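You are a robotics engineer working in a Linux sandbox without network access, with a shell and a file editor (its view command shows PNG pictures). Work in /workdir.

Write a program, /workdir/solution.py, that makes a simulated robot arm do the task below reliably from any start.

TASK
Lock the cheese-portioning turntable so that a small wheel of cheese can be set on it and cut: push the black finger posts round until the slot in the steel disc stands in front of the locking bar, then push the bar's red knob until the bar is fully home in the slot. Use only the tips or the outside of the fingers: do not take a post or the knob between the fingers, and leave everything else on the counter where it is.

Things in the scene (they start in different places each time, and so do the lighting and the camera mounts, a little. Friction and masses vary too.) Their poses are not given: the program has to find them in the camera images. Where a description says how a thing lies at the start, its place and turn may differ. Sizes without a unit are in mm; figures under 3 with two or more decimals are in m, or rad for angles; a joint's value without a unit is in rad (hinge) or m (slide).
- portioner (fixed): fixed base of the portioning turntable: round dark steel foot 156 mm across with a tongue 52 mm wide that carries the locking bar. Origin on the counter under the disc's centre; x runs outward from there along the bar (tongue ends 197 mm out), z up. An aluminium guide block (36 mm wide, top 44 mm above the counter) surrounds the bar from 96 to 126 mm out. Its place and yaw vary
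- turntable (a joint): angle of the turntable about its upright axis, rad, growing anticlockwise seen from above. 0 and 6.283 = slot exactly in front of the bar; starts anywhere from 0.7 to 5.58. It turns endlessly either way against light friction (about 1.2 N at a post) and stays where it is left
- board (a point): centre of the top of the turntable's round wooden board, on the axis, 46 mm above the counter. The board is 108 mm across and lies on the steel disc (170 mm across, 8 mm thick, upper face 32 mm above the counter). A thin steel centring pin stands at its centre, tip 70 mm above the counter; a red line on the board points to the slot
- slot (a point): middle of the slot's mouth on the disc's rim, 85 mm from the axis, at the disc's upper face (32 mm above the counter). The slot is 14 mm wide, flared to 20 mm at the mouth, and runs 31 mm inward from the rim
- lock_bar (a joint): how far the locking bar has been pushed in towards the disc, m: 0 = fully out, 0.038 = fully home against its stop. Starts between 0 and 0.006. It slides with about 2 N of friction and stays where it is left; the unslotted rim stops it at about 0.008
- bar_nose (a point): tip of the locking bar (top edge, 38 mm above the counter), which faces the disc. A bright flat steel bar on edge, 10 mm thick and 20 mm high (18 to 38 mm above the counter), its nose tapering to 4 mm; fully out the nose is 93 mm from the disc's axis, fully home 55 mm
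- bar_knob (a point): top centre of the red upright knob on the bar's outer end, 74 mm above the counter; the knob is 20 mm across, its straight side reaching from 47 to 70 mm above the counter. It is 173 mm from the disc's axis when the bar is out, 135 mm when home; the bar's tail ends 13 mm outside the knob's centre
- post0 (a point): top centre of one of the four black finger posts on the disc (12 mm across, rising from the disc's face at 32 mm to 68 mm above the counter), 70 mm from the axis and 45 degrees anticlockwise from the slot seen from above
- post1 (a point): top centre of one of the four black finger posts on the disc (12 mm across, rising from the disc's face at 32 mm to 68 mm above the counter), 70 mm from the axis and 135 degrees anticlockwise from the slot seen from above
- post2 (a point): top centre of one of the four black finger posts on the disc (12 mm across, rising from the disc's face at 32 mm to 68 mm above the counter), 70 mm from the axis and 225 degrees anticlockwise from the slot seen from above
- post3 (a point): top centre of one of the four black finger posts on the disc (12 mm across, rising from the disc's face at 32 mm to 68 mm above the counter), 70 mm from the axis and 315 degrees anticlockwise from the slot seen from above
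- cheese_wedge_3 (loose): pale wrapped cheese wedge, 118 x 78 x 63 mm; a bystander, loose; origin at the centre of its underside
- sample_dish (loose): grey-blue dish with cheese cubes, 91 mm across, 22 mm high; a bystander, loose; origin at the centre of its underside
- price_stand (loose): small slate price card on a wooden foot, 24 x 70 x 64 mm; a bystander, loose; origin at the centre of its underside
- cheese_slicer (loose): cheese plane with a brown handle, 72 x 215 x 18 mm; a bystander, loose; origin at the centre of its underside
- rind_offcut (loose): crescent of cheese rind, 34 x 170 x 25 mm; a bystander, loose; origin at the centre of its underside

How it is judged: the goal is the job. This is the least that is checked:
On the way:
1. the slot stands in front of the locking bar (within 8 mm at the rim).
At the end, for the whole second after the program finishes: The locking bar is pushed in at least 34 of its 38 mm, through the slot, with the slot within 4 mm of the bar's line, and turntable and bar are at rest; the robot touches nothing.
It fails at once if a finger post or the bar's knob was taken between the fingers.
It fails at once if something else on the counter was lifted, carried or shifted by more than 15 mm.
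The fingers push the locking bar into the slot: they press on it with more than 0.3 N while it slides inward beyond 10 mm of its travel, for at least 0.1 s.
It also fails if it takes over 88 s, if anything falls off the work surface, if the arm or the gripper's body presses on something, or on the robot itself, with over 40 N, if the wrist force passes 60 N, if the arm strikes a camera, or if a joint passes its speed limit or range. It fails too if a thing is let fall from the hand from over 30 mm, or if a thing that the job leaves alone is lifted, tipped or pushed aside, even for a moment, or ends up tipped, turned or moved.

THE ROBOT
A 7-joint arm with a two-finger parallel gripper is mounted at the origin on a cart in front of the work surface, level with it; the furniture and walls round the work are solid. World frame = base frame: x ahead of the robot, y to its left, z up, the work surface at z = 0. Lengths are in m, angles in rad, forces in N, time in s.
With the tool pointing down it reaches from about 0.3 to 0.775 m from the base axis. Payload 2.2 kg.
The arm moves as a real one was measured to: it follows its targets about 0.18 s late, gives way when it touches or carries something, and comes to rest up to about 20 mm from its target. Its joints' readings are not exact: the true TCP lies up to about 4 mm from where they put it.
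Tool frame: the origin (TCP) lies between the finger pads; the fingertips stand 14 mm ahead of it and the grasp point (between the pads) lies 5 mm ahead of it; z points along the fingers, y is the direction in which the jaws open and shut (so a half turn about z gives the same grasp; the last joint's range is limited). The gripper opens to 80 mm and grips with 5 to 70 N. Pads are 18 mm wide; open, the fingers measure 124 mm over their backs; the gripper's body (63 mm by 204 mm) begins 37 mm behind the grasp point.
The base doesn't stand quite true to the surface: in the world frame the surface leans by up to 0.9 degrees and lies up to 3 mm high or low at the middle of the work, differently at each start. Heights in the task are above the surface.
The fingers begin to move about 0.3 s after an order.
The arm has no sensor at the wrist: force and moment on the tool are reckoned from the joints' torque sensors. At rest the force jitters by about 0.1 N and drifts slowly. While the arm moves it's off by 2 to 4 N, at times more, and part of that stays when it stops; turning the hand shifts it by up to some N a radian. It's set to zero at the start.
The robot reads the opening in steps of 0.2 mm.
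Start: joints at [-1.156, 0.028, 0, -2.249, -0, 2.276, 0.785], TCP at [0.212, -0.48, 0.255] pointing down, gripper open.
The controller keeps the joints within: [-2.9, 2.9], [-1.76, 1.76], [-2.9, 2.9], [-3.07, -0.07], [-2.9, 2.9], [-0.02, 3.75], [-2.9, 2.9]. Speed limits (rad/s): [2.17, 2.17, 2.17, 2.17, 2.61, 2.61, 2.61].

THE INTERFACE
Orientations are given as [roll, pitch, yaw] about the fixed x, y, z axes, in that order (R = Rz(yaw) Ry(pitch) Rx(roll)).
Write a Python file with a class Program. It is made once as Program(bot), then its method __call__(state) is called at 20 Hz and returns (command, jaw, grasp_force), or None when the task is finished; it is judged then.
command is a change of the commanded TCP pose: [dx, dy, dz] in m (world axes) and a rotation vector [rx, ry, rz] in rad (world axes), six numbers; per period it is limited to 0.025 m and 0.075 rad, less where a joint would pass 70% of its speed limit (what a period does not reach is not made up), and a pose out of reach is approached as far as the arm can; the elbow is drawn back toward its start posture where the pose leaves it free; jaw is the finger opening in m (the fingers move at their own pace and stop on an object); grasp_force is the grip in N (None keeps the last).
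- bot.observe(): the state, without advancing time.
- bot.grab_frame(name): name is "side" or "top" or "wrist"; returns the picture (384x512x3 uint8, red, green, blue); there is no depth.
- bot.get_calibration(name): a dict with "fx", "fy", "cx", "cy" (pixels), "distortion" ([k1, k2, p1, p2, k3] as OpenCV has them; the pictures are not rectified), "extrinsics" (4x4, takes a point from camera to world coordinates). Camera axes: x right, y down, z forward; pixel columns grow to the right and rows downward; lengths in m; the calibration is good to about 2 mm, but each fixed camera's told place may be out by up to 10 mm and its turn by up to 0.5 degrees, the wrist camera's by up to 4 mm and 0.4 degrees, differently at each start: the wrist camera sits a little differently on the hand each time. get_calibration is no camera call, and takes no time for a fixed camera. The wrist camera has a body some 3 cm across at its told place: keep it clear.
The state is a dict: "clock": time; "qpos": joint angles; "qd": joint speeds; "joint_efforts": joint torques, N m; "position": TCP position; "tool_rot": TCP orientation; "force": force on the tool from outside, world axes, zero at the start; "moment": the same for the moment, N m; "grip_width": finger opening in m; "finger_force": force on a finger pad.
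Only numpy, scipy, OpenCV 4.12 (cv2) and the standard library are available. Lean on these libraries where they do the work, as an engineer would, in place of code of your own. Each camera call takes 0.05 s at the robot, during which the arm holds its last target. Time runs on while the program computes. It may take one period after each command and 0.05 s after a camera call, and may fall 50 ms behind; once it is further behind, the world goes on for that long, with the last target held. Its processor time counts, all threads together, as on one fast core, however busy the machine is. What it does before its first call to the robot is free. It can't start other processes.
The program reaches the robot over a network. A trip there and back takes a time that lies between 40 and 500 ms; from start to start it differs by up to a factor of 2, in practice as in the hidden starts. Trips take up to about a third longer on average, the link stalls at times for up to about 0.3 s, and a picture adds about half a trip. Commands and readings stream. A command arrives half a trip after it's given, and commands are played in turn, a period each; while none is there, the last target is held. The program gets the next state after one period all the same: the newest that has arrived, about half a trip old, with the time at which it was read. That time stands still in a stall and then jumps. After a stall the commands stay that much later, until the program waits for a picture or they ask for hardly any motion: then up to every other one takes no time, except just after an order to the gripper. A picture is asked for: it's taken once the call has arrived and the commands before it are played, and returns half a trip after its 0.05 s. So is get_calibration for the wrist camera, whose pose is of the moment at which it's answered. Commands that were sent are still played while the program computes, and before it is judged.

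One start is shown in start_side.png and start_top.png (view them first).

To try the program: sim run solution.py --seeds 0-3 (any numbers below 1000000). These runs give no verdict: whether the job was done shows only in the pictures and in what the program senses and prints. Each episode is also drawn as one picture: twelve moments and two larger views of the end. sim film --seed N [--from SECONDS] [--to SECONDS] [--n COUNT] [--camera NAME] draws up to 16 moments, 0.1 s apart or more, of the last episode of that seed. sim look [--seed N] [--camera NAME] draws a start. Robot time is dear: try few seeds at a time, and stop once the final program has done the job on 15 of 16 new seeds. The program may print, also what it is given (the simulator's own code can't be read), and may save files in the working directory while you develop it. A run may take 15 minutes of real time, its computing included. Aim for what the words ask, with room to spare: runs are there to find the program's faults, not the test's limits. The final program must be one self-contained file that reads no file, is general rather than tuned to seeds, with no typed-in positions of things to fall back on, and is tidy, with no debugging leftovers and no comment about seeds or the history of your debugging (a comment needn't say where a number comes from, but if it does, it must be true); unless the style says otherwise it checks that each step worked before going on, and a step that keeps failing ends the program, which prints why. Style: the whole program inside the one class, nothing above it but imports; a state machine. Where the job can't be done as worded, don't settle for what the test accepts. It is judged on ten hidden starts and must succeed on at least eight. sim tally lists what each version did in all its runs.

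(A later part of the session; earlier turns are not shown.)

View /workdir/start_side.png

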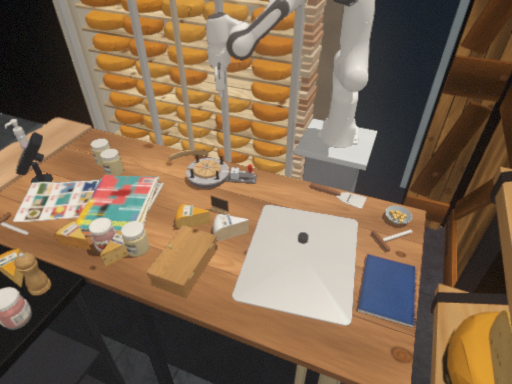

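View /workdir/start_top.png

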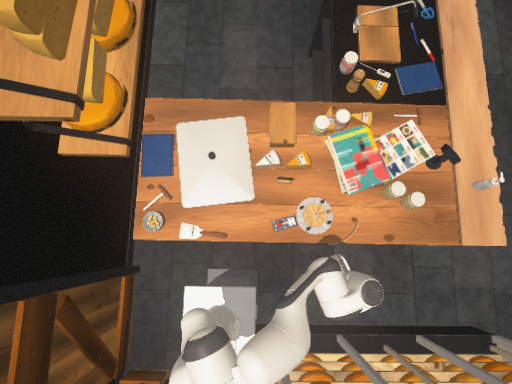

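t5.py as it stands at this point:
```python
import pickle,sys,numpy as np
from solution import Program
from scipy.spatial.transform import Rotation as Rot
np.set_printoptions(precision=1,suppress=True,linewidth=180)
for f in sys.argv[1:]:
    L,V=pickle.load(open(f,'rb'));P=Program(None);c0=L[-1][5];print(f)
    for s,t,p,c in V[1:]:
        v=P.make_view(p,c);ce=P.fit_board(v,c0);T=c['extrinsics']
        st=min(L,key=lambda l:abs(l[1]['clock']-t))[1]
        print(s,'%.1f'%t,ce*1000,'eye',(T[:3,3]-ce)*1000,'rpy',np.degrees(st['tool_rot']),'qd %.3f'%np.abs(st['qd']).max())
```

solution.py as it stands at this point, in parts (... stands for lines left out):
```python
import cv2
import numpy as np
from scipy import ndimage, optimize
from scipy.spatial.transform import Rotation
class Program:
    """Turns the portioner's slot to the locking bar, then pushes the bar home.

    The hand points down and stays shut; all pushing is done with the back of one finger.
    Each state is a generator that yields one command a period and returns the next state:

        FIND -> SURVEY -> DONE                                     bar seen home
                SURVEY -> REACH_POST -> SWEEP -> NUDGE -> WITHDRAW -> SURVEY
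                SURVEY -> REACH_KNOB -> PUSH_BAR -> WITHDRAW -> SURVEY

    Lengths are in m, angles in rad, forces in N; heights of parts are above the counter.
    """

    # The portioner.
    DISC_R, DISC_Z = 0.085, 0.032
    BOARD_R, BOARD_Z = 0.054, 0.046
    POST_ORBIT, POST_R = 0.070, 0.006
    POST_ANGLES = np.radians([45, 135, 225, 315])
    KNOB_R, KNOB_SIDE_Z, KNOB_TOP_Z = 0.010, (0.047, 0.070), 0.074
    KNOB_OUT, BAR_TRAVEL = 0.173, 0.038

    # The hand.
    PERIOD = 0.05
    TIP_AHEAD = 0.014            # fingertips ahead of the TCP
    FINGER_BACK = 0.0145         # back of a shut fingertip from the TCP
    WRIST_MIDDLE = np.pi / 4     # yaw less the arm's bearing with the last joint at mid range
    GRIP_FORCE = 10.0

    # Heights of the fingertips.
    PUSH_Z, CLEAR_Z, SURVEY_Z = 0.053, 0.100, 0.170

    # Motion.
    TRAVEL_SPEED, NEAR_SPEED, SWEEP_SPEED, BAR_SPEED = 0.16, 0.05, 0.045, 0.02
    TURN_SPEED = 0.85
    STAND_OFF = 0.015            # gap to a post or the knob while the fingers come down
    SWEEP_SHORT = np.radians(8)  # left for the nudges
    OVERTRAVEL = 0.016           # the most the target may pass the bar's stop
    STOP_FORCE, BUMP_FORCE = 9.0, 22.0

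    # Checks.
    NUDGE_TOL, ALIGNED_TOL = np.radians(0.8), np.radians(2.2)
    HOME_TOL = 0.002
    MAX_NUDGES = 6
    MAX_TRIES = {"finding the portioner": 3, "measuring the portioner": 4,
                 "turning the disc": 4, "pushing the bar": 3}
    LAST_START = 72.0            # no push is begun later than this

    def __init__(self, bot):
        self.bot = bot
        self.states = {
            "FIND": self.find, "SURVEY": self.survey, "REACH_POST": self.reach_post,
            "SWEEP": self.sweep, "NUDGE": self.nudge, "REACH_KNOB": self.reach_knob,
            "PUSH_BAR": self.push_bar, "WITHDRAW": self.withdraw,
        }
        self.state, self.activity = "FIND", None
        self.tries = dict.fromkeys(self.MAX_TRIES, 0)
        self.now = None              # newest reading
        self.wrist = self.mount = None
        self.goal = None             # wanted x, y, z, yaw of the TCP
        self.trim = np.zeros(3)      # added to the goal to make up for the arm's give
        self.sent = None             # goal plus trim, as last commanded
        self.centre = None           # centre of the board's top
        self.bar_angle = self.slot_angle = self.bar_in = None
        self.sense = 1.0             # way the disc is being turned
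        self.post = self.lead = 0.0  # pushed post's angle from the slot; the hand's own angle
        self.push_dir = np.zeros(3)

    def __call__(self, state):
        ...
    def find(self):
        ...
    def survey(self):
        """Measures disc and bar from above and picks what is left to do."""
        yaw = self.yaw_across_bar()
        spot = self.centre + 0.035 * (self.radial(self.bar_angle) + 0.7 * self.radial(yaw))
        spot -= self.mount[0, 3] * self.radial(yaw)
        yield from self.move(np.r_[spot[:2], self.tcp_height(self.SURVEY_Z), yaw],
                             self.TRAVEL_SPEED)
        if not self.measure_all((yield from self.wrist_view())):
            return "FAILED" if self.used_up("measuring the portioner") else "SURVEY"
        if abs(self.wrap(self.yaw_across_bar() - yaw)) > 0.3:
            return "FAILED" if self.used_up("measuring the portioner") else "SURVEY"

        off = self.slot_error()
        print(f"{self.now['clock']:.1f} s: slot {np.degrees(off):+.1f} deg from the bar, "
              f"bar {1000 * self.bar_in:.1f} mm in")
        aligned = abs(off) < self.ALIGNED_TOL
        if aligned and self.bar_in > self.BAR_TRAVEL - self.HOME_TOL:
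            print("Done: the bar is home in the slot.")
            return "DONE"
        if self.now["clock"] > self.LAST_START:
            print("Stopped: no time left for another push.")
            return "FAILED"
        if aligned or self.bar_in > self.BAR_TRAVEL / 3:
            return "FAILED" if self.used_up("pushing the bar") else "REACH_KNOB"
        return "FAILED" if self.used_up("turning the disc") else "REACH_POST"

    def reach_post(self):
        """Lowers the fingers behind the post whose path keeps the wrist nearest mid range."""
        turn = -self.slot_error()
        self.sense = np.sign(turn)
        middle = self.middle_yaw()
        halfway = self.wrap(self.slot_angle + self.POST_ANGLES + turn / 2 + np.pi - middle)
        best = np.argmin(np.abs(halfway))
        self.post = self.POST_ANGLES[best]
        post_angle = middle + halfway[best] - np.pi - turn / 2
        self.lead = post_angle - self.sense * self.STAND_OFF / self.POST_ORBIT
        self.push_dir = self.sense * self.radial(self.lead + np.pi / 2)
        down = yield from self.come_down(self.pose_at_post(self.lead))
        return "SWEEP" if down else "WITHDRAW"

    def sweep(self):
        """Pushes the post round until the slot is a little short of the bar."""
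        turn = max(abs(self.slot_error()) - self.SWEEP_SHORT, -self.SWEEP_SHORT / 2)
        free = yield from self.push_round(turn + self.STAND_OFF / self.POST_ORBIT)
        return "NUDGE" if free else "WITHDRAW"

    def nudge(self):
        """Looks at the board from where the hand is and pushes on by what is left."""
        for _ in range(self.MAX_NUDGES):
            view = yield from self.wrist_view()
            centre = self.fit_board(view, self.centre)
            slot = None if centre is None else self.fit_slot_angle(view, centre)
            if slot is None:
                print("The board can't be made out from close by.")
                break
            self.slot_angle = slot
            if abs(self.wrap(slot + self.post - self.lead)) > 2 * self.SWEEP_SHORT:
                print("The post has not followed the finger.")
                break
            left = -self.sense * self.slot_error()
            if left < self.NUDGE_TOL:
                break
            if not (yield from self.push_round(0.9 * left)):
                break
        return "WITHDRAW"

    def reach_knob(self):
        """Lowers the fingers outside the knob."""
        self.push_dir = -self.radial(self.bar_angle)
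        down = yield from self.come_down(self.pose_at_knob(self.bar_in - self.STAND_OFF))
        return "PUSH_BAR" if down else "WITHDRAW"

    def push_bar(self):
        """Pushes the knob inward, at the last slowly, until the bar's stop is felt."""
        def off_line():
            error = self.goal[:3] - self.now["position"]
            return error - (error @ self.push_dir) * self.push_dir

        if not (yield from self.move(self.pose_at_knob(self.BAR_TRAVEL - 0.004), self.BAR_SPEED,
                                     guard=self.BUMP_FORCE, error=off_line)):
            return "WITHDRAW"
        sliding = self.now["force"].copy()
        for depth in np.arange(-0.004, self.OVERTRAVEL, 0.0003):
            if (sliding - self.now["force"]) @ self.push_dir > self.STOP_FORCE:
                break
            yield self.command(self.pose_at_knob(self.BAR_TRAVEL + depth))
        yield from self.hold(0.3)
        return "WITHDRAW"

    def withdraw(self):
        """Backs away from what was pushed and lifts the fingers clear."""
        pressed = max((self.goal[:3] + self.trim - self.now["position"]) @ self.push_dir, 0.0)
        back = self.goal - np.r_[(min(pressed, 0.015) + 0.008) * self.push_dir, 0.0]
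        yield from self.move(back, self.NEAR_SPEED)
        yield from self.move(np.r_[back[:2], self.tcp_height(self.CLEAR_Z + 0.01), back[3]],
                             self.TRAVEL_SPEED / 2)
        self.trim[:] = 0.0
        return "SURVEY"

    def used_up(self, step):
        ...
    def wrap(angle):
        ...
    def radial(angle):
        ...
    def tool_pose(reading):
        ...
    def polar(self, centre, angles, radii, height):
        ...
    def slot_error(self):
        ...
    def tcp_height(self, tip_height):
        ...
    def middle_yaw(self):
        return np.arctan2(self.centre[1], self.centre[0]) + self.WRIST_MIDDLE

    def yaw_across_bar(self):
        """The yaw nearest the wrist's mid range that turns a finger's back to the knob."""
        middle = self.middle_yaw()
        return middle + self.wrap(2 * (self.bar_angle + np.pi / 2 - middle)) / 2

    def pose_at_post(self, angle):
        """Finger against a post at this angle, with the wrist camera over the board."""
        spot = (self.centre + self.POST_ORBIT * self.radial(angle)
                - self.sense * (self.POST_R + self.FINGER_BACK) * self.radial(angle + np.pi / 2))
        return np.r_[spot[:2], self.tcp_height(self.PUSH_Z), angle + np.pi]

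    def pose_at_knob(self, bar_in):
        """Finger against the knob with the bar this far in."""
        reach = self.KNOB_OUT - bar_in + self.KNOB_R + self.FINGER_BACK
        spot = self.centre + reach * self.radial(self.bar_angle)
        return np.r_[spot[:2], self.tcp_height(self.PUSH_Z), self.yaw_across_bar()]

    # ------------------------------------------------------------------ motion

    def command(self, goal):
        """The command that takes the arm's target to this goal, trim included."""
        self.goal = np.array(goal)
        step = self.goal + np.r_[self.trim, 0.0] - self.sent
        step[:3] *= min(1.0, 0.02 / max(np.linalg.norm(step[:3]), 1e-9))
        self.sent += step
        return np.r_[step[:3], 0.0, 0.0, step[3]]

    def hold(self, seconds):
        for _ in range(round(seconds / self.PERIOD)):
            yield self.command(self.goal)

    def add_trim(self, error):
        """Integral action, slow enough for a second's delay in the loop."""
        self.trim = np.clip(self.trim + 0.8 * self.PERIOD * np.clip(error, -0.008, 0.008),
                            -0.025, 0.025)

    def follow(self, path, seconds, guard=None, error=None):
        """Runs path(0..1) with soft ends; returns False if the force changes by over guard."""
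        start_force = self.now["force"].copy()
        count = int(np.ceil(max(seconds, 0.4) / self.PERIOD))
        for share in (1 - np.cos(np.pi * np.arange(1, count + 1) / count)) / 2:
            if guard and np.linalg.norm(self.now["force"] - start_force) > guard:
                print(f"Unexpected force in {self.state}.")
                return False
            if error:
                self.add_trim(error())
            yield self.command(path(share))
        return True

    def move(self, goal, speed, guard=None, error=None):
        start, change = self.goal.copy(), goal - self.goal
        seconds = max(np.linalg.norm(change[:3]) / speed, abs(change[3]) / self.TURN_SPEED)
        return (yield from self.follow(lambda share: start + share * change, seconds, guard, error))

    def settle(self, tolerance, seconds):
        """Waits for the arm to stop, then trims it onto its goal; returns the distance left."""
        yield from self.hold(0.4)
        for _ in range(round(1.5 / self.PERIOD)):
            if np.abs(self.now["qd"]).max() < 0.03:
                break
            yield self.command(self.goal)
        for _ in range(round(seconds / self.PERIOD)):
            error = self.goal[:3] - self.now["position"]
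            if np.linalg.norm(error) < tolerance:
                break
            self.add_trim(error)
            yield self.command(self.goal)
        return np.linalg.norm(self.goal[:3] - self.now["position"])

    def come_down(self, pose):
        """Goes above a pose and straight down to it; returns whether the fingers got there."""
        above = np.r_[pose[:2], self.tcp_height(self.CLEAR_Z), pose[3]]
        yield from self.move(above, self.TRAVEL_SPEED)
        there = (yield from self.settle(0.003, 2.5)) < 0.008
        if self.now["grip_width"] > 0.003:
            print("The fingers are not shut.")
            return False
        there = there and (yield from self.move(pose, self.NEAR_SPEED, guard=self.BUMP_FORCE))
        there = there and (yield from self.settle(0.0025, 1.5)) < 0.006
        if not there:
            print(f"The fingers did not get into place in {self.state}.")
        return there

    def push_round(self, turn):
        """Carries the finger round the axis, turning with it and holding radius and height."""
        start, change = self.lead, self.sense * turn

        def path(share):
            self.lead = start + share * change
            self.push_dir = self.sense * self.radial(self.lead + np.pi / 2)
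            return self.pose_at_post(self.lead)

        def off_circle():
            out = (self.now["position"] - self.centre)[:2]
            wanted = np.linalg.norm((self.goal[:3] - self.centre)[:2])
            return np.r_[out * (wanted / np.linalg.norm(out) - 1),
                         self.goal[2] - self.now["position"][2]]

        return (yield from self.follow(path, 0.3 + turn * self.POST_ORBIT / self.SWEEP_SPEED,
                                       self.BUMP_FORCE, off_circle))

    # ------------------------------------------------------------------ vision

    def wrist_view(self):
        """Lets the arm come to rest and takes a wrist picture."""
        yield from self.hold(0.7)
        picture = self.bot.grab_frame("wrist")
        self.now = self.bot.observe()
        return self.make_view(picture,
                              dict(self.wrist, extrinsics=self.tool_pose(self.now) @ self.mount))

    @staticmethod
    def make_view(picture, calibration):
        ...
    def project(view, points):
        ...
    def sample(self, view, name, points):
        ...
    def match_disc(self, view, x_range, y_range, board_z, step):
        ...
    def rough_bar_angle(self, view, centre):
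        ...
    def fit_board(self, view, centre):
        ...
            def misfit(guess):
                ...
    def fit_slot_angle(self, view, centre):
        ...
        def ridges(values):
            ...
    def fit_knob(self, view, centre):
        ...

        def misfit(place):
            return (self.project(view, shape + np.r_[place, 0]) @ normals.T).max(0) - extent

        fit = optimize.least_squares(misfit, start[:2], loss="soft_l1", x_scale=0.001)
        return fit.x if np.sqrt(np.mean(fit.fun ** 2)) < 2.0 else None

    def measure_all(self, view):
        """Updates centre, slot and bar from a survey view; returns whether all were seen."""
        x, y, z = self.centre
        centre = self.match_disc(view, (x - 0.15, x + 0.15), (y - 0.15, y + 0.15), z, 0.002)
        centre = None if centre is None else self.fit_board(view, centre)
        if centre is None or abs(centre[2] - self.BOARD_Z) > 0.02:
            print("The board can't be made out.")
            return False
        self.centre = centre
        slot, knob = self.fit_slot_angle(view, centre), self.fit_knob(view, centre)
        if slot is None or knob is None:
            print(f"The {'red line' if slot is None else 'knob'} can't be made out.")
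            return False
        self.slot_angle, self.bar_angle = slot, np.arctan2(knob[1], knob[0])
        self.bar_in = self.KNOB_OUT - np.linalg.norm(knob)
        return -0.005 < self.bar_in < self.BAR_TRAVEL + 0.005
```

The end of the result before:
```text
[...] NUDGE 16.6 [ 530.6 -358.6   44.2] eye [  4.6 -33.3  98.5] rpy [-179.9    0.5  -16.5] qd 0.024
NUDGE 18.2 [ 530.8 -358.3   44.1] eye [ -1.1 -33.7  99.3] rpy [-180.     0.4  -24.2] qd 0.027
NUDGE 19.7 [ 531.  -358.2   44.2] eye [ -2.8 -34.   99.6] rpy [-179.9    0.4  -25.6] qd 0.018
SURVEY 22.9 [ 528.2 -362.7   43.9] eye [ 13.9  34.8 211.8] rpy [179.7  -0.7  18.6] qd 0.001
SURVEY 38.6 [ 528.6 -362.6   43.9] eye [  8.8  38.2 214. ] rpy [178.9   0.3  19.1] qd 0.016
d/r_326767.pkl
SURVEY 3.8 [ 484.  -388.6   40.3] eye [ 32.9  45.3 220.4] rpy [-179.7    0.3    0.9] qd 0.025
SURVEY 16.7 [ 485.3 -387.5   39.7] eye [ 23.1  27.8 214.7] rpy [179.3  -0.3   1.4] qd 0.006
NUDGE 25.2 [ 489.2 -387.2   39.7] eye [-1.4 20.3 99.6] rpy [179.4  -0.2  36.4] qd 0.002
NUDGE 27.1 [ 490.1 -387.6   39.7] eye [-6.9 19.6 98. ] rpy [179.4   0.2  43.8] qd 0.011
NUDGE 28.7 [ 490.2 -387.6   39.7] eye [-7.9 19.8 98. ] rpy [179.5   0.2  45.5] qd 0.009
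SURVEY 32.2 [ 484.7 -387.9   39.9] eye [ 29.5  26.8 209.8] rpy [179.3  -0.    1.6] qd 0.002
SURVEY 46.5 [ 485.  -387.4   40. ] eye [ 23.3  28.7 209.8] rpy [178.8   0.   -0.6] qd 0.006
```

```bash
cd /workdir; cat > ed.py <<'E'
s=open('solution.py').read()
def rep(a,b):
    global s
    assert s.count(a)==1,a
    s=s.replace(a,b)
def between(a,b,new):
    global s
    i=s.index(a);j=s.index(b,i); s=s[:i]+new+s[j:]
rep('''                SURVEY -> REACH_POST -> SWEEP -> NUDGE -> WITHDRAW -> SURVEY
''','''                SURVEY -> CALIBRATE -> REACH_POST                  the first time
                SURVEY -> REACH_POST -> SWEEP -> NUDGE -> WITHDRAW -> SURVEY
''')
rep("FINGER_BACK = 0.0145         # back of a shut fingertip from the TCP","FINGER_BACK = 0.019          # from the TCP to where a shut finger's back makes contact")
rep("PUSH_Z, CLEAR_Z, SURVEY_Z = 0.053,","PUSH_Z, CLEAR_Z, SURVEY_Z = 0.052,")
rep('''    # Heights of the f''','''    # How far the arm stays behind its target, as (outward, upward): always, and from
    # friction while the shoulder leans forward and while the elbow opens.
    SAG, SHOULDER_DRAG, ELBOW_DRAG = (0.0005, 0.003), (0.004, -0.0032), (0.0022, 0.0)

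    # Heights of the f''')
rep("0.16, 0.05, 0.045, 0.02","0.16, 0.05, 0.028, 0.02")
rep("STOP_FORCE, BUMP_FORCE = 9.0, 22.0","STOP_FORCE, BUMP_FORCE = 5.0, 20.0")
rep("HOME_TOL = 0.002\n","HOME_TOL = 0.0025\n")
rep('''"measuring the portioner": 4,
                 "turning the disc": 4, "pushing the bar": 3}''','''"measuring the portioner": 4,
                 "calibrating the wrist camera": 3, "turning the disc": 4, "pushing the bar": 3}''')
between('            "FIND": self.find','        }\n','''            "FIND": self.find, "SURVEY": self.survey, "CALIBRATE": self.calibrate,
            "REACH_POST": self.reach_post, "SWEEP": self.sweep, "NUDGE": self.nudge,
            "REACH_KNOB": self.reach_knob, "PUSH_BAR": self.push_bar, "WITHDRAW": self.withdraw,
''')
rep('''        self.wrist = self.mount = None
''','''        self.wrist = self.mount = None   # wrist camera's calibration and its pose on the hand
        self.calibrated = False
''')
rep('''        self.sent = None             # goal plus trim, as last commanded
''','''        self.drag = np.zeros(2)      # way the shoulder and the elbow last moved, -1 to 1
        self.sent = None             # the arm's target
''')
between('        yaw = self.yaw_across_bar()\n','        if abs(self.wrap(self.yaw_across','''        yaw = self.yaw_across_bar()
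        yield from self.move(self.pose_to_look(yaw, 0.035 * self.radial(self.bar_angle)),
                             self.TRAVEL_SPEED)
        if not self.measure_all((yield from self.wrist_view())):
            return "FAILED" if self.used_up("measuring the portioner") else "SURVEY"
''')
between('        if aligned or self.bar_in >','    def sweep','''        if aligned or self.bar_in > self.BAR_TRAVEL / 3:
            return "FAILED" if self.used_up("pushing the bar") else "REACH_KNOB"
        if not self.calibrated:
            return "FAILED" if self.used_up("calibrating the wrist camera") else "CALIBRATE"
        return "FAILED" if self.used_up("turning the disc") else "REACH_POST"

    def calibrate(self):
        """Looks again with the hand turned: the board's seeming shift is the mount's error."""
        first = self.tool_pose(self.now)[:2, :2]
        side = 1.0 if self.choose_post()[1] + np.pi > self.goal[3] else -1.0
        yield from self.move(self.pose_to_look(self.goal[3] + side * self.CALIBRATION_TURN, 0.0),
                             self.TRAVEL_SPEED)
        centre = self.locate_board((yield from self.wrist_view()))
        if centre is None:
            return "SURVEY"
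        second = self.tool_pose(self.now)[:2, :2]
        error = np.linalg.solve(second - first, (centre - self.centre)[:2])
        if np.linalg.norm(error) > 0.015:
            print("The two views of the board disagree.")
            return "SURVEY"
        self.mount[:2, 3] -= error
        self.centre[:2] -= first @ error
        self.calibrated = True
        return "REACH_POST"

    def reach_post(self):
        """Lowers the fingers behind a post."""
        self.sense = -np.sign(self.slot_error())
        self.post, post_angle = self.choose_post()
        self.lead = post_angle - self.sense * self.STAND_OFF / self.POST_ORBIT
        self.push_dir = self.sense * self.radial(self.lead + np.pi / 2)
        down = yield from self.come_down(self.pose_at_post(self.lead))
        return "SWEEP" if down else "WITHDRAW"

''')
rep('''    TURN_SPEED = 0.85
''','''    TURN_SPEED = 0.85
    CALIBRATION_TURN = 1.6
''')
rep('''        def off_line():
            error = self.goal[:3] - self.now["position"]
            return error - (error @ self.push_dir) * self.push_dir
''','''        def off_line():
            error = self.goal[:3] - self.now["position"]
            return error - (error @ self.push_dir) * self.push_dir
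''')
between('        pressed = max(','        yield from self.move(back','''        behind = np.clip((self.goal[:3] - self.now["position"]) @ self.push_dir, 0.0, 0.02)
        back = self.goal - np.r_[(behind + 0.010) * self.push_dir, 0.0]
''')
rep('''    def pose_at_post(''','''    def choose_post(self):
        """The post that keeps the wrist nearest mid range: its angle from the slot and from x."""
        turn, middle = -self.slot_error(), self.middle_yaw() - np.pi
        halfway = self.wrap(self.slot_angle + self.POST_ANGLES + turn / 2 - middle)
        best = np.argmin(np.abs(halfway))
        return self.POST_ANGLES[best], middle + halfway[best] - turn / 2

    def pose_to_look(self, yaw, shift):
        """Wrist camera over the board, a little higher after each failed measurement."""
        spot = self.centre + shift + (0.025 - self.mount[0, 3]) * self.radial(yaw)
        height = self.SURVEY_Z + 0.015 * self.tries["measuring the portioner"]
        return np.r_[spot[:2], self.tcp_height(height), yaw]

    def pose_at_post(''')
between('    def command(','        step[:3] *=','''    def command(self, goal):
        """The command that brings the arm to this goal, allowing for its sag and friction."""
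        outward = self.radial(np.arctan2(goal[1], goal[0]))
        moved = (goal - self.goal)[:3]
        joints = moved @ outward - np.array([0.8 * moved[2], 0.0])
        self.drag = np.clip(self.drag + joints / 0.0008, -1.0, 1.0)
        out, up = self.SAG + self.drag @ [self.SHOULDER_DRAG, self.ELBOW_DRAG]
        self.goal = goal.copy()
        step = goal + np.r_[self.trim + out * outward + [0, 0, up], 0.0] - self.sent
''')
rep("self.trim + 0.8 * self.PERIOD","self.trim + 1.0 * self.PERIOD")
rep('"""Integral action, slow enough for a second\'s delay in the loop."""','"""Integral action, slow enough to be stable with a second\'s delay in the loop."""')
between('    def follow(','    def settle','''    def bumped(self, start_force):
        if np.linalg.norm(self.now["force"] - start_force) < self.BUMP_FORCE:
            return False
        print(f"Unexpected force in {self.state}.")
        return True

    def move(self, goal, speed, guarded=False, error=None):
        """Straight move with soft ends; returns False if a guarded one met with force."""
        start, change, start_force = self.goal, goal - self.goal, self.now["force"]
        seconds = max(np.linalg.norm(change[:3]) / speed, abs(change[3]) / self.TURN_SPEED, 0.4)
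        count = int(np.ceil(seconds / self.PERIOD))
        for share in (1 - np.cos(np.pi * np.arange(1, count + 1) / count)) / 2:
            if guarded and self.bumped(start_force):
                return False
            if error:
                self.add_trim(error())
            yield self.command(start + share * change)
        return True

''')
s=s.replace("guard=self.BUMP_FORCE","guarded=True")
between('    def push_round(','    # ------------------------------------------------------------------ vision','''    def push_round(self, turn):
        """Carries the finger round the axis, turning with it and holding radius and height.

        Slows down while the finger is off its circle; returns False if it met with force.
        """
        start_force, done = self.now["force"], 0.0
        while done < turn - 1e-6:
            if self.bumped(start_force):
                return False
            out = (self.now["position"] - self.centre)[:2]
            radius = np.linalg.norm((self.goal[:3] - self.centre)[:2])
            error = np.r_[out * (radius / np.linalg.norm(out) - 1),
                          self.goal[2] - self.now["position"][2]]
            self.add_trim(error)
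            pace = min(np.interp(np.linalg.norm(error), [0.003, 0.007], [1.0, 0.2]),
                       np.interp(min(done, turn - done), [0.0, 0.08], [0.3, 1.0]))
            step = min(pace * self.SWEEP_SPEED * self.PERIOD / self.POST_ORBIT, turn - done)
            done += step
            self.lead += self.sense * step
            self.push_dir = self.sense * self.radial(self.lead + np.pi / 2)
            yield self.command(self.pose_at_post(self.lead))
        return True

''')
between('    def measure_all(','        self.centre = centre\n','''    def locate_board(self, view):
        """Searches a wrist view for the board near where it was last seen."""
        x, y, z = self.centre
        centre = self.match_disc(view, (x - 0.15, x + 0.15), (y - 0.15, y + 0.15), z, 0.002)
        centre = None if centre is None else self.fit_board(view, centre)
        if centre is None or abs(centre[2] - self.BOARD_Z) > 0.025:
            print("The board can't be made out.")
            return None
        return centre

    def measure_all(self, view):
        """Updates centre, slot and bar from a survey view; returns whether all were seen."""
        centre = self.locate_board(view)
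        if centre is None:
            return False
''')
open('solution.py','w').write(s)
E
python3 ed.py
python3 - <<'E'
s=open('/workdir/wrap.txt').read()
s=s.replace("        if r is None:\n","""        if r is None:
            for nm in ('SWEEP','NUDGE'):
                e=np.array([[np.linalg.norm((l[1]['position']-l[5])[:2])-np.linalg.norm((l[2][:3]-l[5])[:2]),l[1]['position'][2]-l[2][2]] for l in s.L if l[0]==nm] or [[0,0]])*1000
                print('  ',nm,'r err %.1f %.1f z err %.1f %.1f'%(e[:,0].min(),e[:,0].max(),e[:,1].min(),e[:,1].max()))
            pb=[l for l in s.L if l[0]=='PUSH_BAR']
            if pb: print('   stop r %.1f goal %.1f lat %.1f'%(1000*(pb[-1][5]-pb[-1][1]['position'])@pb[-1][4],1000*(pb[-1][5]-pb[-1][2][:3])@pb[-1][4],max(abs(1000*np.cross(l[5]-l[1]['position'],l[4])[2]) for l in pb)),'mount',np.round(1000*s.mount[:3,3],1),'centre',np.round(1000*s.centre),'q7 %.2f'%max(abs(l[1]['qpos'][6]) for l in s.L))
""")
open('/workdir/wrap.txt','w').write(s)
E
cat solution.py wrap.txt > dev.py; sim run dev.py --seeds 2-4
```

```text
seed 2: ran (45.05 s, 0.33 s of it while the program computed)
  peaks (forces smoothed over 0.04 s; joint_speed as a share of its limit): {'wrist_N': 9.94, 'joint_speed': 0.53}
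  printed:
    3.9 s: slot -152.2 deg from the bar, bar 3.3 mm in
      nudge 22.5 err -11.08 lead-post 3.1 [ 2.8  3.1 -0.6]
      nudge 24.4 err -1.59 lead-post 3.6 [ 3.   3.1 -0.6]
      nudge 25.8 err -0.55 lead-post 4.0 [ 2.9  3.2 -0.6]
    29.2 s: slot -0.6 deg from the bar, bar 3.1 mm in
    43.5 s: slot -0.6 deg from the bar, bar 37.0 mm in
    Done: the bar is home in the slot.
       SWEEP r err -2.4 1.6 z err -2.4 2.3
       NUDGE r err -1.8 1.5 z err -1.5 0.2
       stop r 167.7 goal 148.5 lat 6.4 mount [ 84.4   3.6 -78.7] centre [ 489. -385.   40.] q7 2.28
    d/r_326767.pkl
seed 3: ran (39.53 s, 0.37 s of it while the program computed)
  peaks (forces smoothed over 0.04 s; joint_speed as a share of its limit): {'wrist_N': 9.39, 'joint_speed': 0.49}
  printed:
    3.9 s: slot +66.4 deg from the bar, bar 1.3 mm in
      nudge 18.2 err 15.33 lead-post 7.3 [3.6 3.2 1.1]
      nudge 20.2 err -0.65 lead-post 5.1 [3.6 2.8 1.4]
    23.7 s: slot -1.4 deg from the bar, bar 1.2 mm in
    38.0 s: slot -1.4 deg from the bar, bar 36.8 mm in
    Done: the bar is home in the slot.
       SWEEP r err -1.4 2.9 z err -1.7 1.9
       NUDGE r err -0.4 0.3 z err 0.6 0.8
       stop r 166.0 goal 149.1 lat 6.0 mount [ 80.9   4.3 -78.7] centre [ 482. -340.   40.] q7 1.63
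    d/r_324604.pkl
seed 4: ran (43.39 s, 0.37 s of it while the program computed)
  peaks (forces smoothed over 0.04 s; joint_speed as a share of its limit): {'wrist_N': 8.4, 'joint_speed': 0.53}
  printed:
    4.0 s: slot +177.9 deg from the bar, bar 3.0 mm in
      nudge 22.5 err 4.29 lead-post -3.7 [1.  2.6 1.8]
      nudge 24.0 err 0.02 lead-post -4.1 [0.9 2.6 1.9]
    28.9 s: slot -0.6 deg from the bar, bar 2.7 mm in
    41.9 s: slot -0.6 deg from the bar, bar 36.9 mm in
    Done: the bar is home in the slot.
       SWEEP r err -1.6 2.1 z err -2.0 1.8
       NUDGE r err 0.7 1.4 z err -0.1 0.1
       stop r 169.3 goal 153.9 lat 5.4 mount [ 80.9   4.5 -78.7] centre [ 521. -282.   43.] q7 2.29
    d/r_355636.pkl
seed 2 drawn, picture: /workdir/pics/film_7_2.png
seed 3 drawn, picture: /workdir/pics/film_7_3.png
seed 4 drawn, picture: /workdir/pics/film_7_4.png
3 run
```

```bash
cd /workdir; python3 t5.py d/r_326767.pkl d/r_324604.pkl d/r_355636.pkl
cat > t6.py <<'E'
import pickle,sys,numpy as np,cv2
from solution import Program
np.set_printoptions(precision=1,suppress=True,linewidth=180)
rows=[]
for f in sys.argv[1:]:
    L,V=pickle.load(open(f,'rb'));P=Program(None)
    ims=[]
    n=[v for v in V if v[0]=='NUDGE']
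    for s,t,p,c in (V[2],n[-1],V[-1]):
        v=P.make_view(p,c);ce=P.fit_board(v,L[-1][5]);o=p[...,::-1].copy()
        a=np.radians(np.arange(0,360,6.))
        st=min(L,key=lambda l:abs(l[1]['clock']-t))[1];T=P.tool_pose(st)
        pts=np.r_[P.polar(ce,a,[.054],.046)[:,0],P.polar(ce,a,[.085],.032)[:,0],np.array([[.009,y,.014] for y in(-.0145,0,.0145)])@T[:3,:3].T+T[:3,3]]
        for u in P.project(v,pts): cv2.circle(o,tuple(np.round(u).astype(int)),1,(0,255,0),-1)
        ims.append(o)
    rows.append(np.hstack(ims))
    for l in L[::8]:
        if l[0]=='PUSH_BAR': print('along %.1f goal %.1f lat %.1f'%(1000*(l[5]-l[1]['position'])@l[4],1000*(l[5]-l[2][:3])@l[4],1000*np.cross(l[5]-l[1]['position'],l[4])[2]),l[3]*1000,l[1]['force'],np.degrees(l[1]['tool_rot']))
cv2.imwrite('m.png',np.vstack(rows))
E
python3 t6.py d/r_326767.pkl d/r_324604.pkl d/r_355636.pkl
```

View /workdir/m.png

```text
d/r_326767.pkl
SURVEY 3.9 [ 484.1 -388.5   40.3] eye [ 38.6  41.1 220.1] rpy [-179.8    0.3    0.9] qd 0.006
CALIBRATE 7.2 [ 485.6 -381.4   39.7] eye [ -6.  -33.5 215.5] rpy [-179.9   -0.7  -88.4] qd 0.003
NUDGE 22.5 [ 491.2 -382.7   39.6] eye [-5.5 22.8 97.8] rpy [179.4   0.1  36.7] qd 0.021
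NUDGE 24.4 [ 491.5 -382.6   39.7] eye [-9.7 21.9 97.5] rpy [179.5   0.2  46.6] qd 0.018
NUDGE 25.8 [ 491.4 -382.5   39.7] eye [-10.4  22.   97.5] rpy [179.5   0.3  48. ] qd 0.009
SURVEY 29.2 [ 488.8 -385.4   39.9] eye [ 24.   32.7 217.1] rpy [179.3   0.    1.6] qd 0.002
SURVEY 43.5 [ 489.3 -384.8   39.9] eye [ 22.9  32.4 215.8] rpy [178.9   0.1  -0.6] qd 0.004
d/r_324604.pkl
SURVEY 3.9 [ 481.  -343.3   39.5] eye [ 19.8  32.1 221.6] rpy [-179.6    0.2   11.8] qd 0.004
CALIBRATE 7.2 [ 483.7 -341.5   38.8] eye [ -0.1  24.1 212.4] rpy [180.    0.6 103.8] qd 0.015
NUDGE 18.2 [ 485.  -338.    40.6] eye [ -4.7 -35.7  96.9] rpy [179.8   1.  -24.4] qd 0.007
NUDGE 20.2 [ 485.1 -338.4   40.9] eye [-11.1 -33.   96.5] rpy [179.9   0.9 -38.4] qd 0.022
SURVEY 23.7 [ 481.7 -340.5   39.7] eye [ 17.8  35.8 216.5] rpy [179.8  -0.7  10.4] qd 0.003
SURVEY 38.0 [ 482.2 -340.1   39.7] eye [ 19.1  34.4 214.5] rpy [178.8   0.   11. ] qd 0.018
d/r_355636.pkl
SURVEY 4.0 [ 520.  -284.9   43. ] eye [  3.9  47.9 218.3] rpy [-179.6    0.2   19.8] qd 0.005
CALIBRATE 7.2 [ 522.3 -283.1   41.9] eye [ -3.3  24.1 212.8] rpy [179.9   0.6 111.8] qd 0.024
NUDGE 22.5 [ 521.2 -280.3   44.7] eye [-25.3  -3.3  96.8] rpy [-179.5   -0.  -106.7] qd 0.038
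NUDGE 24.0 [ 521.1 -280.3   44.9] eye [-25.1  -1.7  96.5] rpy [-179.4    0.1 -110.5] qd 0.012
SURVEY 28.9 [ 520.2 -282.7   42.9] eye [ 15.4  36.4 216.5] rpy [179.9  -0.6  18.4] qd 0.010
SURVEY 41.9 [ 520.9 -282.    43. ] eye [ 14.1  36.1 214.3] rpy [178.8   0.1  18.8] qd 0.018
along 214.2 goal 213.0 lat -1.9 [ 4.2 -0.9  0.9] [-1.8  0.3  0.3] [-179.5    0.3    0.8]
along 213.9 goal 206.6 lat -0.9 [ 4.6 -0.9  0.8] [-1.6  0.4 -0.4] [-179.6    0.2    0.9]
along 211.8 goal 195.6 lat 1.4 [ 4.6 -0.9  0.3] [-2.3  0.1 -0.9] [-179.8   -0.1    0.8]
along 204.9 goal 183.3 lat 5.5 [ 2.9 -1.  -0.4] [-0.9  1.5 -0.6] [179.9  -0.3   0.3]
along 199.3 goal 173.1 lat 6.0 [ 0.5 -1.  -0.7] [ 0.1  3.5 -0.6] [179.7  -0.4  -0.2]
along 185.6 goal 168.2 lat 6.3 [-2. -1. -1.] [ 0.6  5.1 -0.5] [179.5  -0.6  -0.4]
along 177.2 goal 166.5 lat 6.3 [-2.6 -1.  -1. ] [0.9 4.6 0. ] [179.4  -0.8  -0.3]
along 173.4 goal 164.1 lat 5.7 [-2.6 -1.  -1. ] [2.2 4.1 0.3] [179.4  -0.9  -0.2]
along 171.5 goal 161.7 lat 5.1 [-2.6 -1.  -1. ] [2.3 4.9 0.3] [179.4  -0.9  -0.2]
along 169.9 goal 159.3 lat 5.0 [-2.6 -1.  -1. ] [2.2 4.8 1. ] [179.3  -0.9  -0.2]
along 168.3 goal 156.9 lat 5.1 [-2.6 -1.  -1. ] [2.4 5.9 1.4] [179.3  -0.9  -0.2]
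along 168.2 goal 154.5 lat 5.1 [-2.6 -1.  -1. ] [2.2 7.  1.6] [179.4  -0.8  -0.1]
along 168.0 goal 152.1 lat 5.1 [-2.6 -1.  -1. ] [2.3 8.5 1.9] [179.4  -0.7  -0. ]
along 167.9 goal 149.7 lat 5.1 [-2.6 -1.  -1. ] [2.1 9.7 2. ] [179.5  -0.6   0. ]
along 167.8 goal 148.5 lat 5.0 [-2.6 -1.  -1. ] [ 1.9 10.8  2.1] [179.5  -0.5   0.1]
along 215.8 goal 213.9 lat -1.2 [ 4.6 -0.4 -0.6] [-2.2 -2.  -2.6] [-179.7    0.1   12.6]
along 215.4 goal 206.4 lat -0.3 [ 4.9 -0.3 -1.2] [-2.4 -1.8 -2.7] [-179.8    0.1   12.6]
along 208.7 goal 195.0 lat 4.6 [ 3.9 -0.5 -1.6] [-2.6  0.  -1.7] [179.9  -0.2  12.2]
along 201.9 goal 182.7 lat 5.8 [ 1.8 -1.  -1.7] [-3.   2.9  0.6] [179.7  -0.3  11.7]
along 193.7 goal 172.9 lat 5.9 [-0.5 -1.4 -1.5] [-1.4  2.9 -0.3] [179.5  -0.4  11.3]
along 182.0 goal 168.2 lat 6.0 [-2.8 -1.9 -1.4] [-0.8  2.8 -2.4] [179.3  -0.6  11.4]
along 174.5 goal 166.5 lat 5.0 [-3.4 -2.1 -1.4] [-0.8  3.3 -0.7] [179.2  -0.7  11.5]
along 171.7 goal 164.1 lat 3.8 [-3.4 -2.1 -1.4] [-0.1  3.1 -0.9] [179.2  -0.7  11.5]
along 169.8 goal 161.7 lat 3.3 [-3.4 -2.1 -1.4] [-0.4  2.8 -0.9] [179.2  -0.7  11.5]
along 167.3 goal 159.3 lat 3.4 [-3.4 -2.1 -1.4] [-0.4  3.3 -1.4] [179.2  -0.7  11.5]
along 166.4 goal 156.9 lat 3.4 [-3.4 -2.1 -1.4] [-1.1  4.2 -1.2] [179.2  -0.6  11.5]
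along 166.3 goal 154.5 lat 3.4 [-3.4 -2.1 -1.4] [-1.5  5.3 -0.5] [179.3  -0.5  11.6]
along 166.2 goal 152.1 lat 3.4 [-3.4 -2.1 -1.4] [-1.8  6.5 -0.3] [179.4  -0.4  11.6]
along 166.1 goal 149.7 lat 3.4 [-3.4 -2.1 -1.4] [-2.1  7.9 -0.2] [179.5  -0.3  11.7]
along 166.0 goal 149.1 lat 3.4 [-3.4 -2.1 -1.4] [-2.4  8.9  0.1] [179.6  -0.2  11.7]
along 214.8 goal 214.3 lat -2.2 [ 3.9  0.1 -0.2] [ 3.7 -0.7 -0.8] [-179.6    0.1   20.4]
along 214.2 goal 210.3 lat -1.1 [ 4.5  0.3 -0.7] [ 3.8 -0.9 -1.2] [-179.8    0.1   20.5]
along 210.3 goal 200.9 lat 2.5 [ 4.5  0.3 -1.3] [ 4.5  0.1 -0.8] [180.   -0.1  20.3]
along 205.4 goal 188.8 lat 4.6 [ 3.  -0.2 -1.5] [ 4.3  0.6 -0.5] [179.8  -0.2  20. ]
along 199.8 goal 177.4 lat 5.0 [ 1.2 -0.9 -1.5] [ 3.9  2.4 -0. ] [179.6  -0.2  19.5]
along 188.5 goal 169.8 lat 5.3 [-0.8 -1.6 -1.4] [5.5 2.8 0.4] [179.3  -0.4  19.2]
along 177.9 goal 167.7 lat 5.4 [-2.3 -2.1 -1.4] [ 5.8  3.6 -0.4] [179.2  -0.6  19.3]
along 172.8 goal 165.3 lat 5.1 [-2.3 -2.1 -1.4] [6.5 4.8 0.2] [179.2  -0.7  19.4]
along 171.1 goal 162.9 lat 4.4 [-2.3 -2.1 -1.4] [ 7.   4.6 -0.1] [179.2  -0.7  19.4]
along 169.6 goal 160.5 lat 4.3 [-2.3 -2.1 -1.4] [6.8 5.9 0.2] [179.2  -0.6  19.4]
along 169.5 goal 158.1 lat 4.3 [-2.3 -2.1 -1.4] [6.3 6.6 0.1] [179.3  -0.5  19.5]
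along 169.4 goal 155.7 lat 4.3 [-2.3 -2.1 -1.4] [5.9 7.5 0.3] [179.4  -0.4  19.5]
along 169.3 goal 153.9 lat 4.3 [-2.3 -2.1 -1.4] [5.3 8.5 0.4] [179.5  -0.3  19.5]
```

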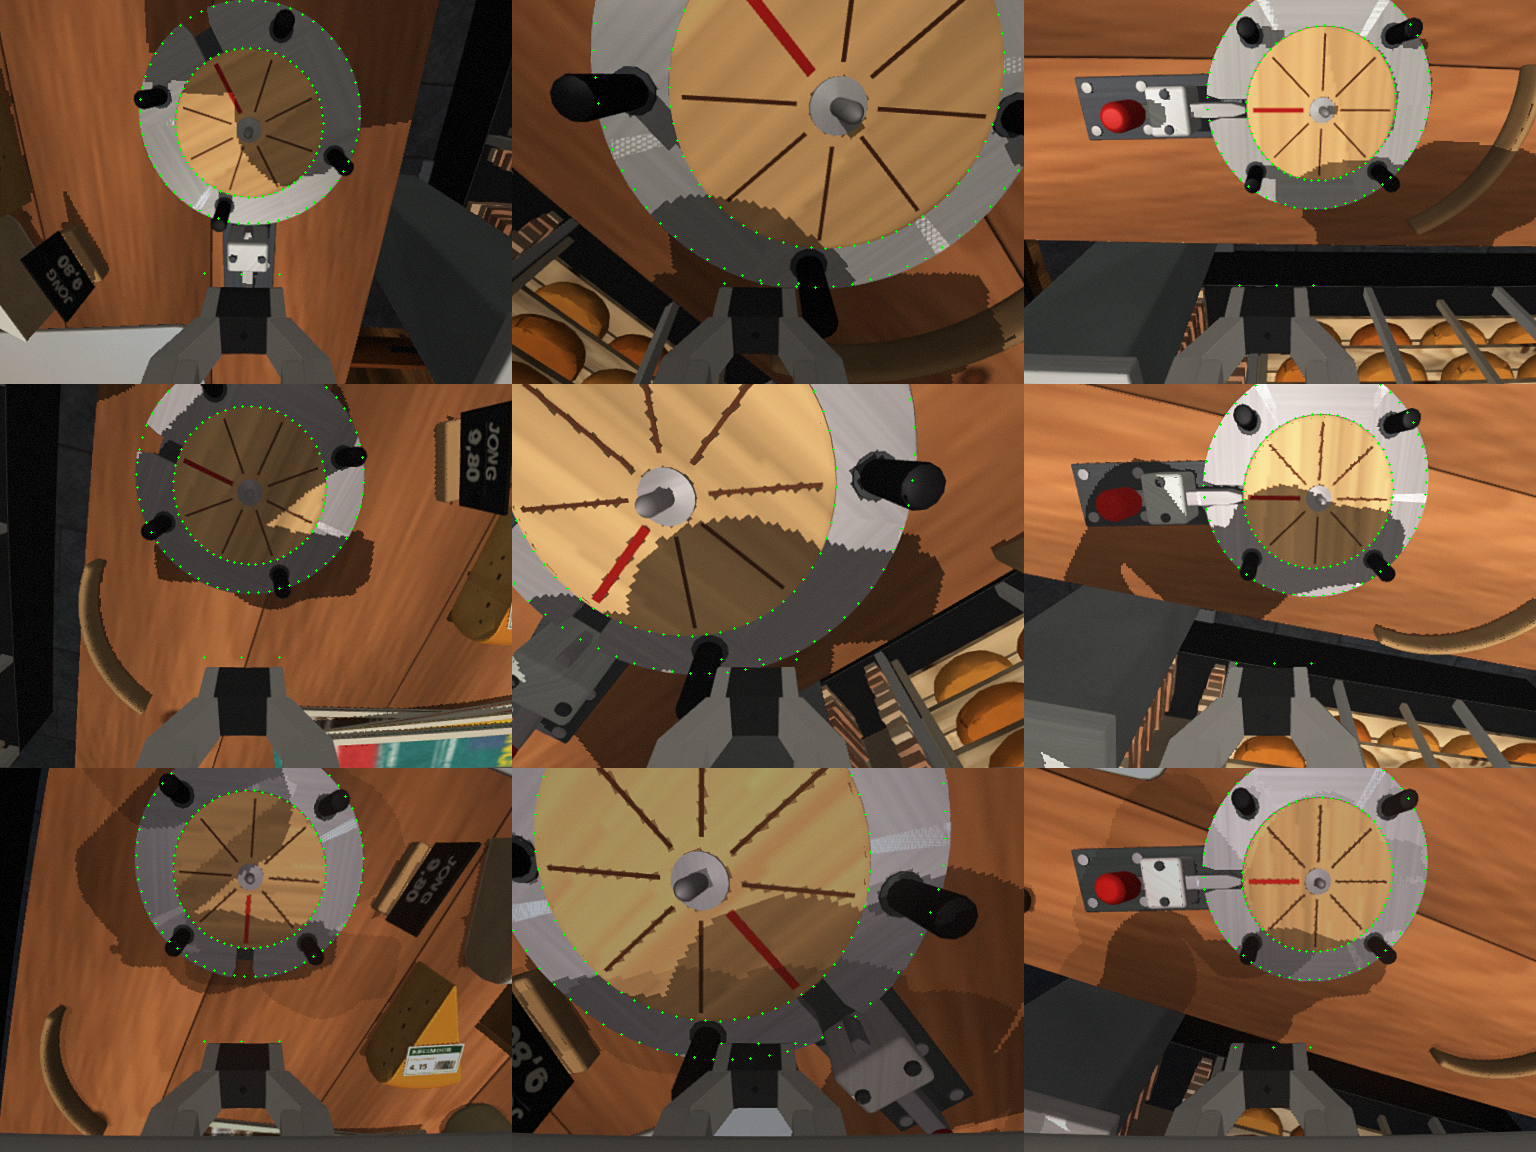

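```bash
cd /workdir; cat > ed2.py <<'E'
exec(open('ed.py').read().split("rep('''  ")[0])
between('    def push_bar(','    def withdraw','''    def push_bar(self):
        """Pushes the knob inward along the bar, at the last slowly, until the stop is felt."""
        start_force = sliding_force = self.now["force"]
        depth = self.bar_in - self.STAND_OFF
        while depth < self.BAR_TRAVEL + self.OVERTRAVEL and not self.bumped(start_force):
            error = self.goal[:3] - self.now["position"]
            pace = self.keep_on_path(error - (error @ self.push_dir) * self.push_dir)
            if depth < self.BAR_TRAVEL:
                sliding_force = self.now["force"]
            elif (sliding_force - self.now["force"]) @ self.push_dir > self.STOP_FORCE:
                break
            else:
                pace = 0.5
            depth += pace * self.BAR_SPEED * self.PERIOD
            yield self.command(self.pose_at_knob(depth))
        yield from self.hold(0.3)
        return "WITHDRAW"

''')
rep("0.028, 0.02\n","0.028, 0.014\n")
rep("OVERTRAVEL = 0.016           # the most the target may pass the bar's stop","OVERTRAVEL = 0.018           # the most the soft arm's goal may pass the bar's stop")
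rep('''    def bumped(''','''    def keep_on_path(self, error):
        """Trims out an error across the path; returns the share of full speed to go on at."""
        self.add_trim(error)
        return np.interp(np.linalg.norm(error), [0.003, 0.007], [1.0, 0.3])

    def bumped(''')
rep('''            self.add_trim(error)
            pace = min(np.interp(np.linalg.norm(error), [0.003, 0.007], [1.0, 0.2]),
''','''            pace = min(self.keep_on_path(error),
''')
rep(", guarded=False, error=None):",", guarded=False):")
rep('''            if error:
                self.add_trim(error())
''','')
rep("0.9 * left","0.8 * left")
rep("    LAST_START = 72.0            # no push is begun later than this\n","    LAST_TURN, LAST_PUSH = 58.0, 71.0    # s; begun later, they would not end in time\n")
between('        if self.now["clock"] > self.LAST_START','            return "FAILED" if self.used_up("pushing','''        bar_next = aligned or self.bar_in > self.BAR_TRAVEL / 3
        if self.now["clock"] > (self.LAST_PUSH if bar_next else self.LAST_TURN):
            print("Stopped: no time left for another try.")
            return "FAILED"
        if bar_next:
''')
open('solution.py','w').write(s)
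E
python3 ed2.py; cat solution.py wrap.txt > dev.py; sim run dev.py --seeds 5-8
```

```text
seed 5: ran (38.59 s, 0.38 s of it while the program computed)
  peaks (forces smoothed over 0.04 s; joint_speed as a share of its limit): {'wrist_N': 10.98, 'joint_speed': 0.49}
  printed:
    3.6 s: slot +55.3 deg from the bar, bar 0.3 mm in
      nudge 16.3 err 14.14 lead-post 6.1 [4. 3. 1.]
      nudge 18.2 err 1.58 lead-post 4.9 [4.2 3.  1.1]
      nudge 19.4 err -0.28 lead-post 4.3 [3.9 2.6 1.2]
    22.7 s: slot -0.4 deg from the bar, bar -0.2 mm in
    37.1 s: slot -0.4 deg from the bar, bar 36.1 mm in
    Done: the bar is home in the slot.
       SWEEP r err -0.5 2.5 z err -0.1 1.0
       NUDGE r err -0.7 0.9 z err 0.2 0.6
       stop r 167.7 goal 148.4 lat 4.4 mount [ 78.7   2.4 -78.7] centre [ 475. -403.   37.] q7 1.59
    d/r_319738.pkl
seed 6: ran (40.07 s, 0.38 s of it while the program computed)
  peaks (forces smoothed over 0.04 s; joint_speed as a share of its limit): {'wrist_N': 9.83, 'joint_speed': 0.56}
  printed:
    4.2 s: slot -43.6 deg from the bar, bar 2.1 mm in
      nudge 16.8 err -11.37 lead-post 3.4 [2.5 2.9 0.2]
      nudge 18.9 err -3.12 lead-post 4.2 [2.6 2.9 0. ]
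      nudge 20.4 err -0.76 lead-post 4.4 [ 2.7  2.8 -0. ]
    23.8 s: slot -1.1 deg from the bar, bar 2.1 mm in
    38.5 s: slot -1.1 deg from the bar, bar 36.8 mm in
    Done: the bar is home in the slot.
       SWEEP r err -5.0 2.4 z err -0.7 1.9
       NUDGE r err -0.9 2.0 z err -1.2 -0.8
       stop r 166.3 goal 148.9 lat 4.9 mount [ 81.4   3.7 -78.7] centre [ 473. -292.   49.] q7 1.74
    d/r_340256.pkl
seed 7: ran (44.24 s, 0.47 s of it while the program computed)
  peaks (forces smoothed over 0.04 s; joint_speed as a share of its limit): {'wrist_N': 9.59, 'joint_speed': 0.5}
  printed:
    3.8 s: slot +124.0 deg from the bar, bar 3.6 mm in
      nudge 21.6 err 11.04 lead-post 3.0 [3.6 2.8 0.7]
      nudge 23.5 err 1.29 lead-post 2.1 [3.4 2.4 0.7]
      nudge 24.8 err 0.24 lead-post 2.1 [3.4 2.5 0.8]
    28.2 s: slot +0.1 deg from the bar, bar 3.3 mm in
    42.7 s: slot +0.1 deg from the bar, bar 36.4 mm in
    Done: the bar is home in the slot.
       SWEEP r err -4.5 2.4 z err -1.7 2.4
       NUDGE r err 0.7 2.3 z err 0.3 0.7
       stop r 166.7 goal 150.5 lat 5.0 mount [ 81.6   5.5 -78.7] centre [ 457. -387.   41.] q7 1.60
    d/r_331431.pkl
seed 8: ran (40.73 s, 0.47 s of it while the program computed)
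  peaks (forces smoothed over 0.04 s; joint_speed as a share of its limit): {'wrist_N': 11.11, 'joint_speed': 0.53}
  printed:
    4.3 s: slot -76.5 deg from the bar, bar 1.8 mm in
      nudge 16.7 err -11.86 lead-post 3.9 [ 1.4  2.6 -0.1]
      nudge 18.6 err -2.89 lead-post 4.4 [2.3 3.4 0.1]
      nudge 20.0 err -0.97 lead-post 4.8 [2.3 3.4 0.1]
      nudge 21.4 err -0.31 lead-post 4.9 [2.3 3.4 0.1]
    24.7 s: slot -0.6 deg from the bar, bar 1.7 mm in
    39.2 s: slot -0.5 deg from the bar, bar 37.2 mm in
    Done: the bar is home in the slot.
       SWEEP r err -3.4 2.3 z err -0.6 0.7
       NUDGE r err -0.3 2.2 z err -0.6 0.2
       stop r 166.6 goal 149.2 lat 5.1 mount [ 82.4   5.5 -78.7] centre [ 507. -298.   44.] q7 1.59
    d/r_325354.pkl
seed 5 drawn, picture: /workdir/pics/film_11_5.png
seed 6 drawn, picture: /workdir/pics/film_11_6.png
seed 7 drawn, picture: /workdir/pics/film_11_7.png
seed 8 drawn, picture: /workdir/pics/film_11_8.png
4 run
```

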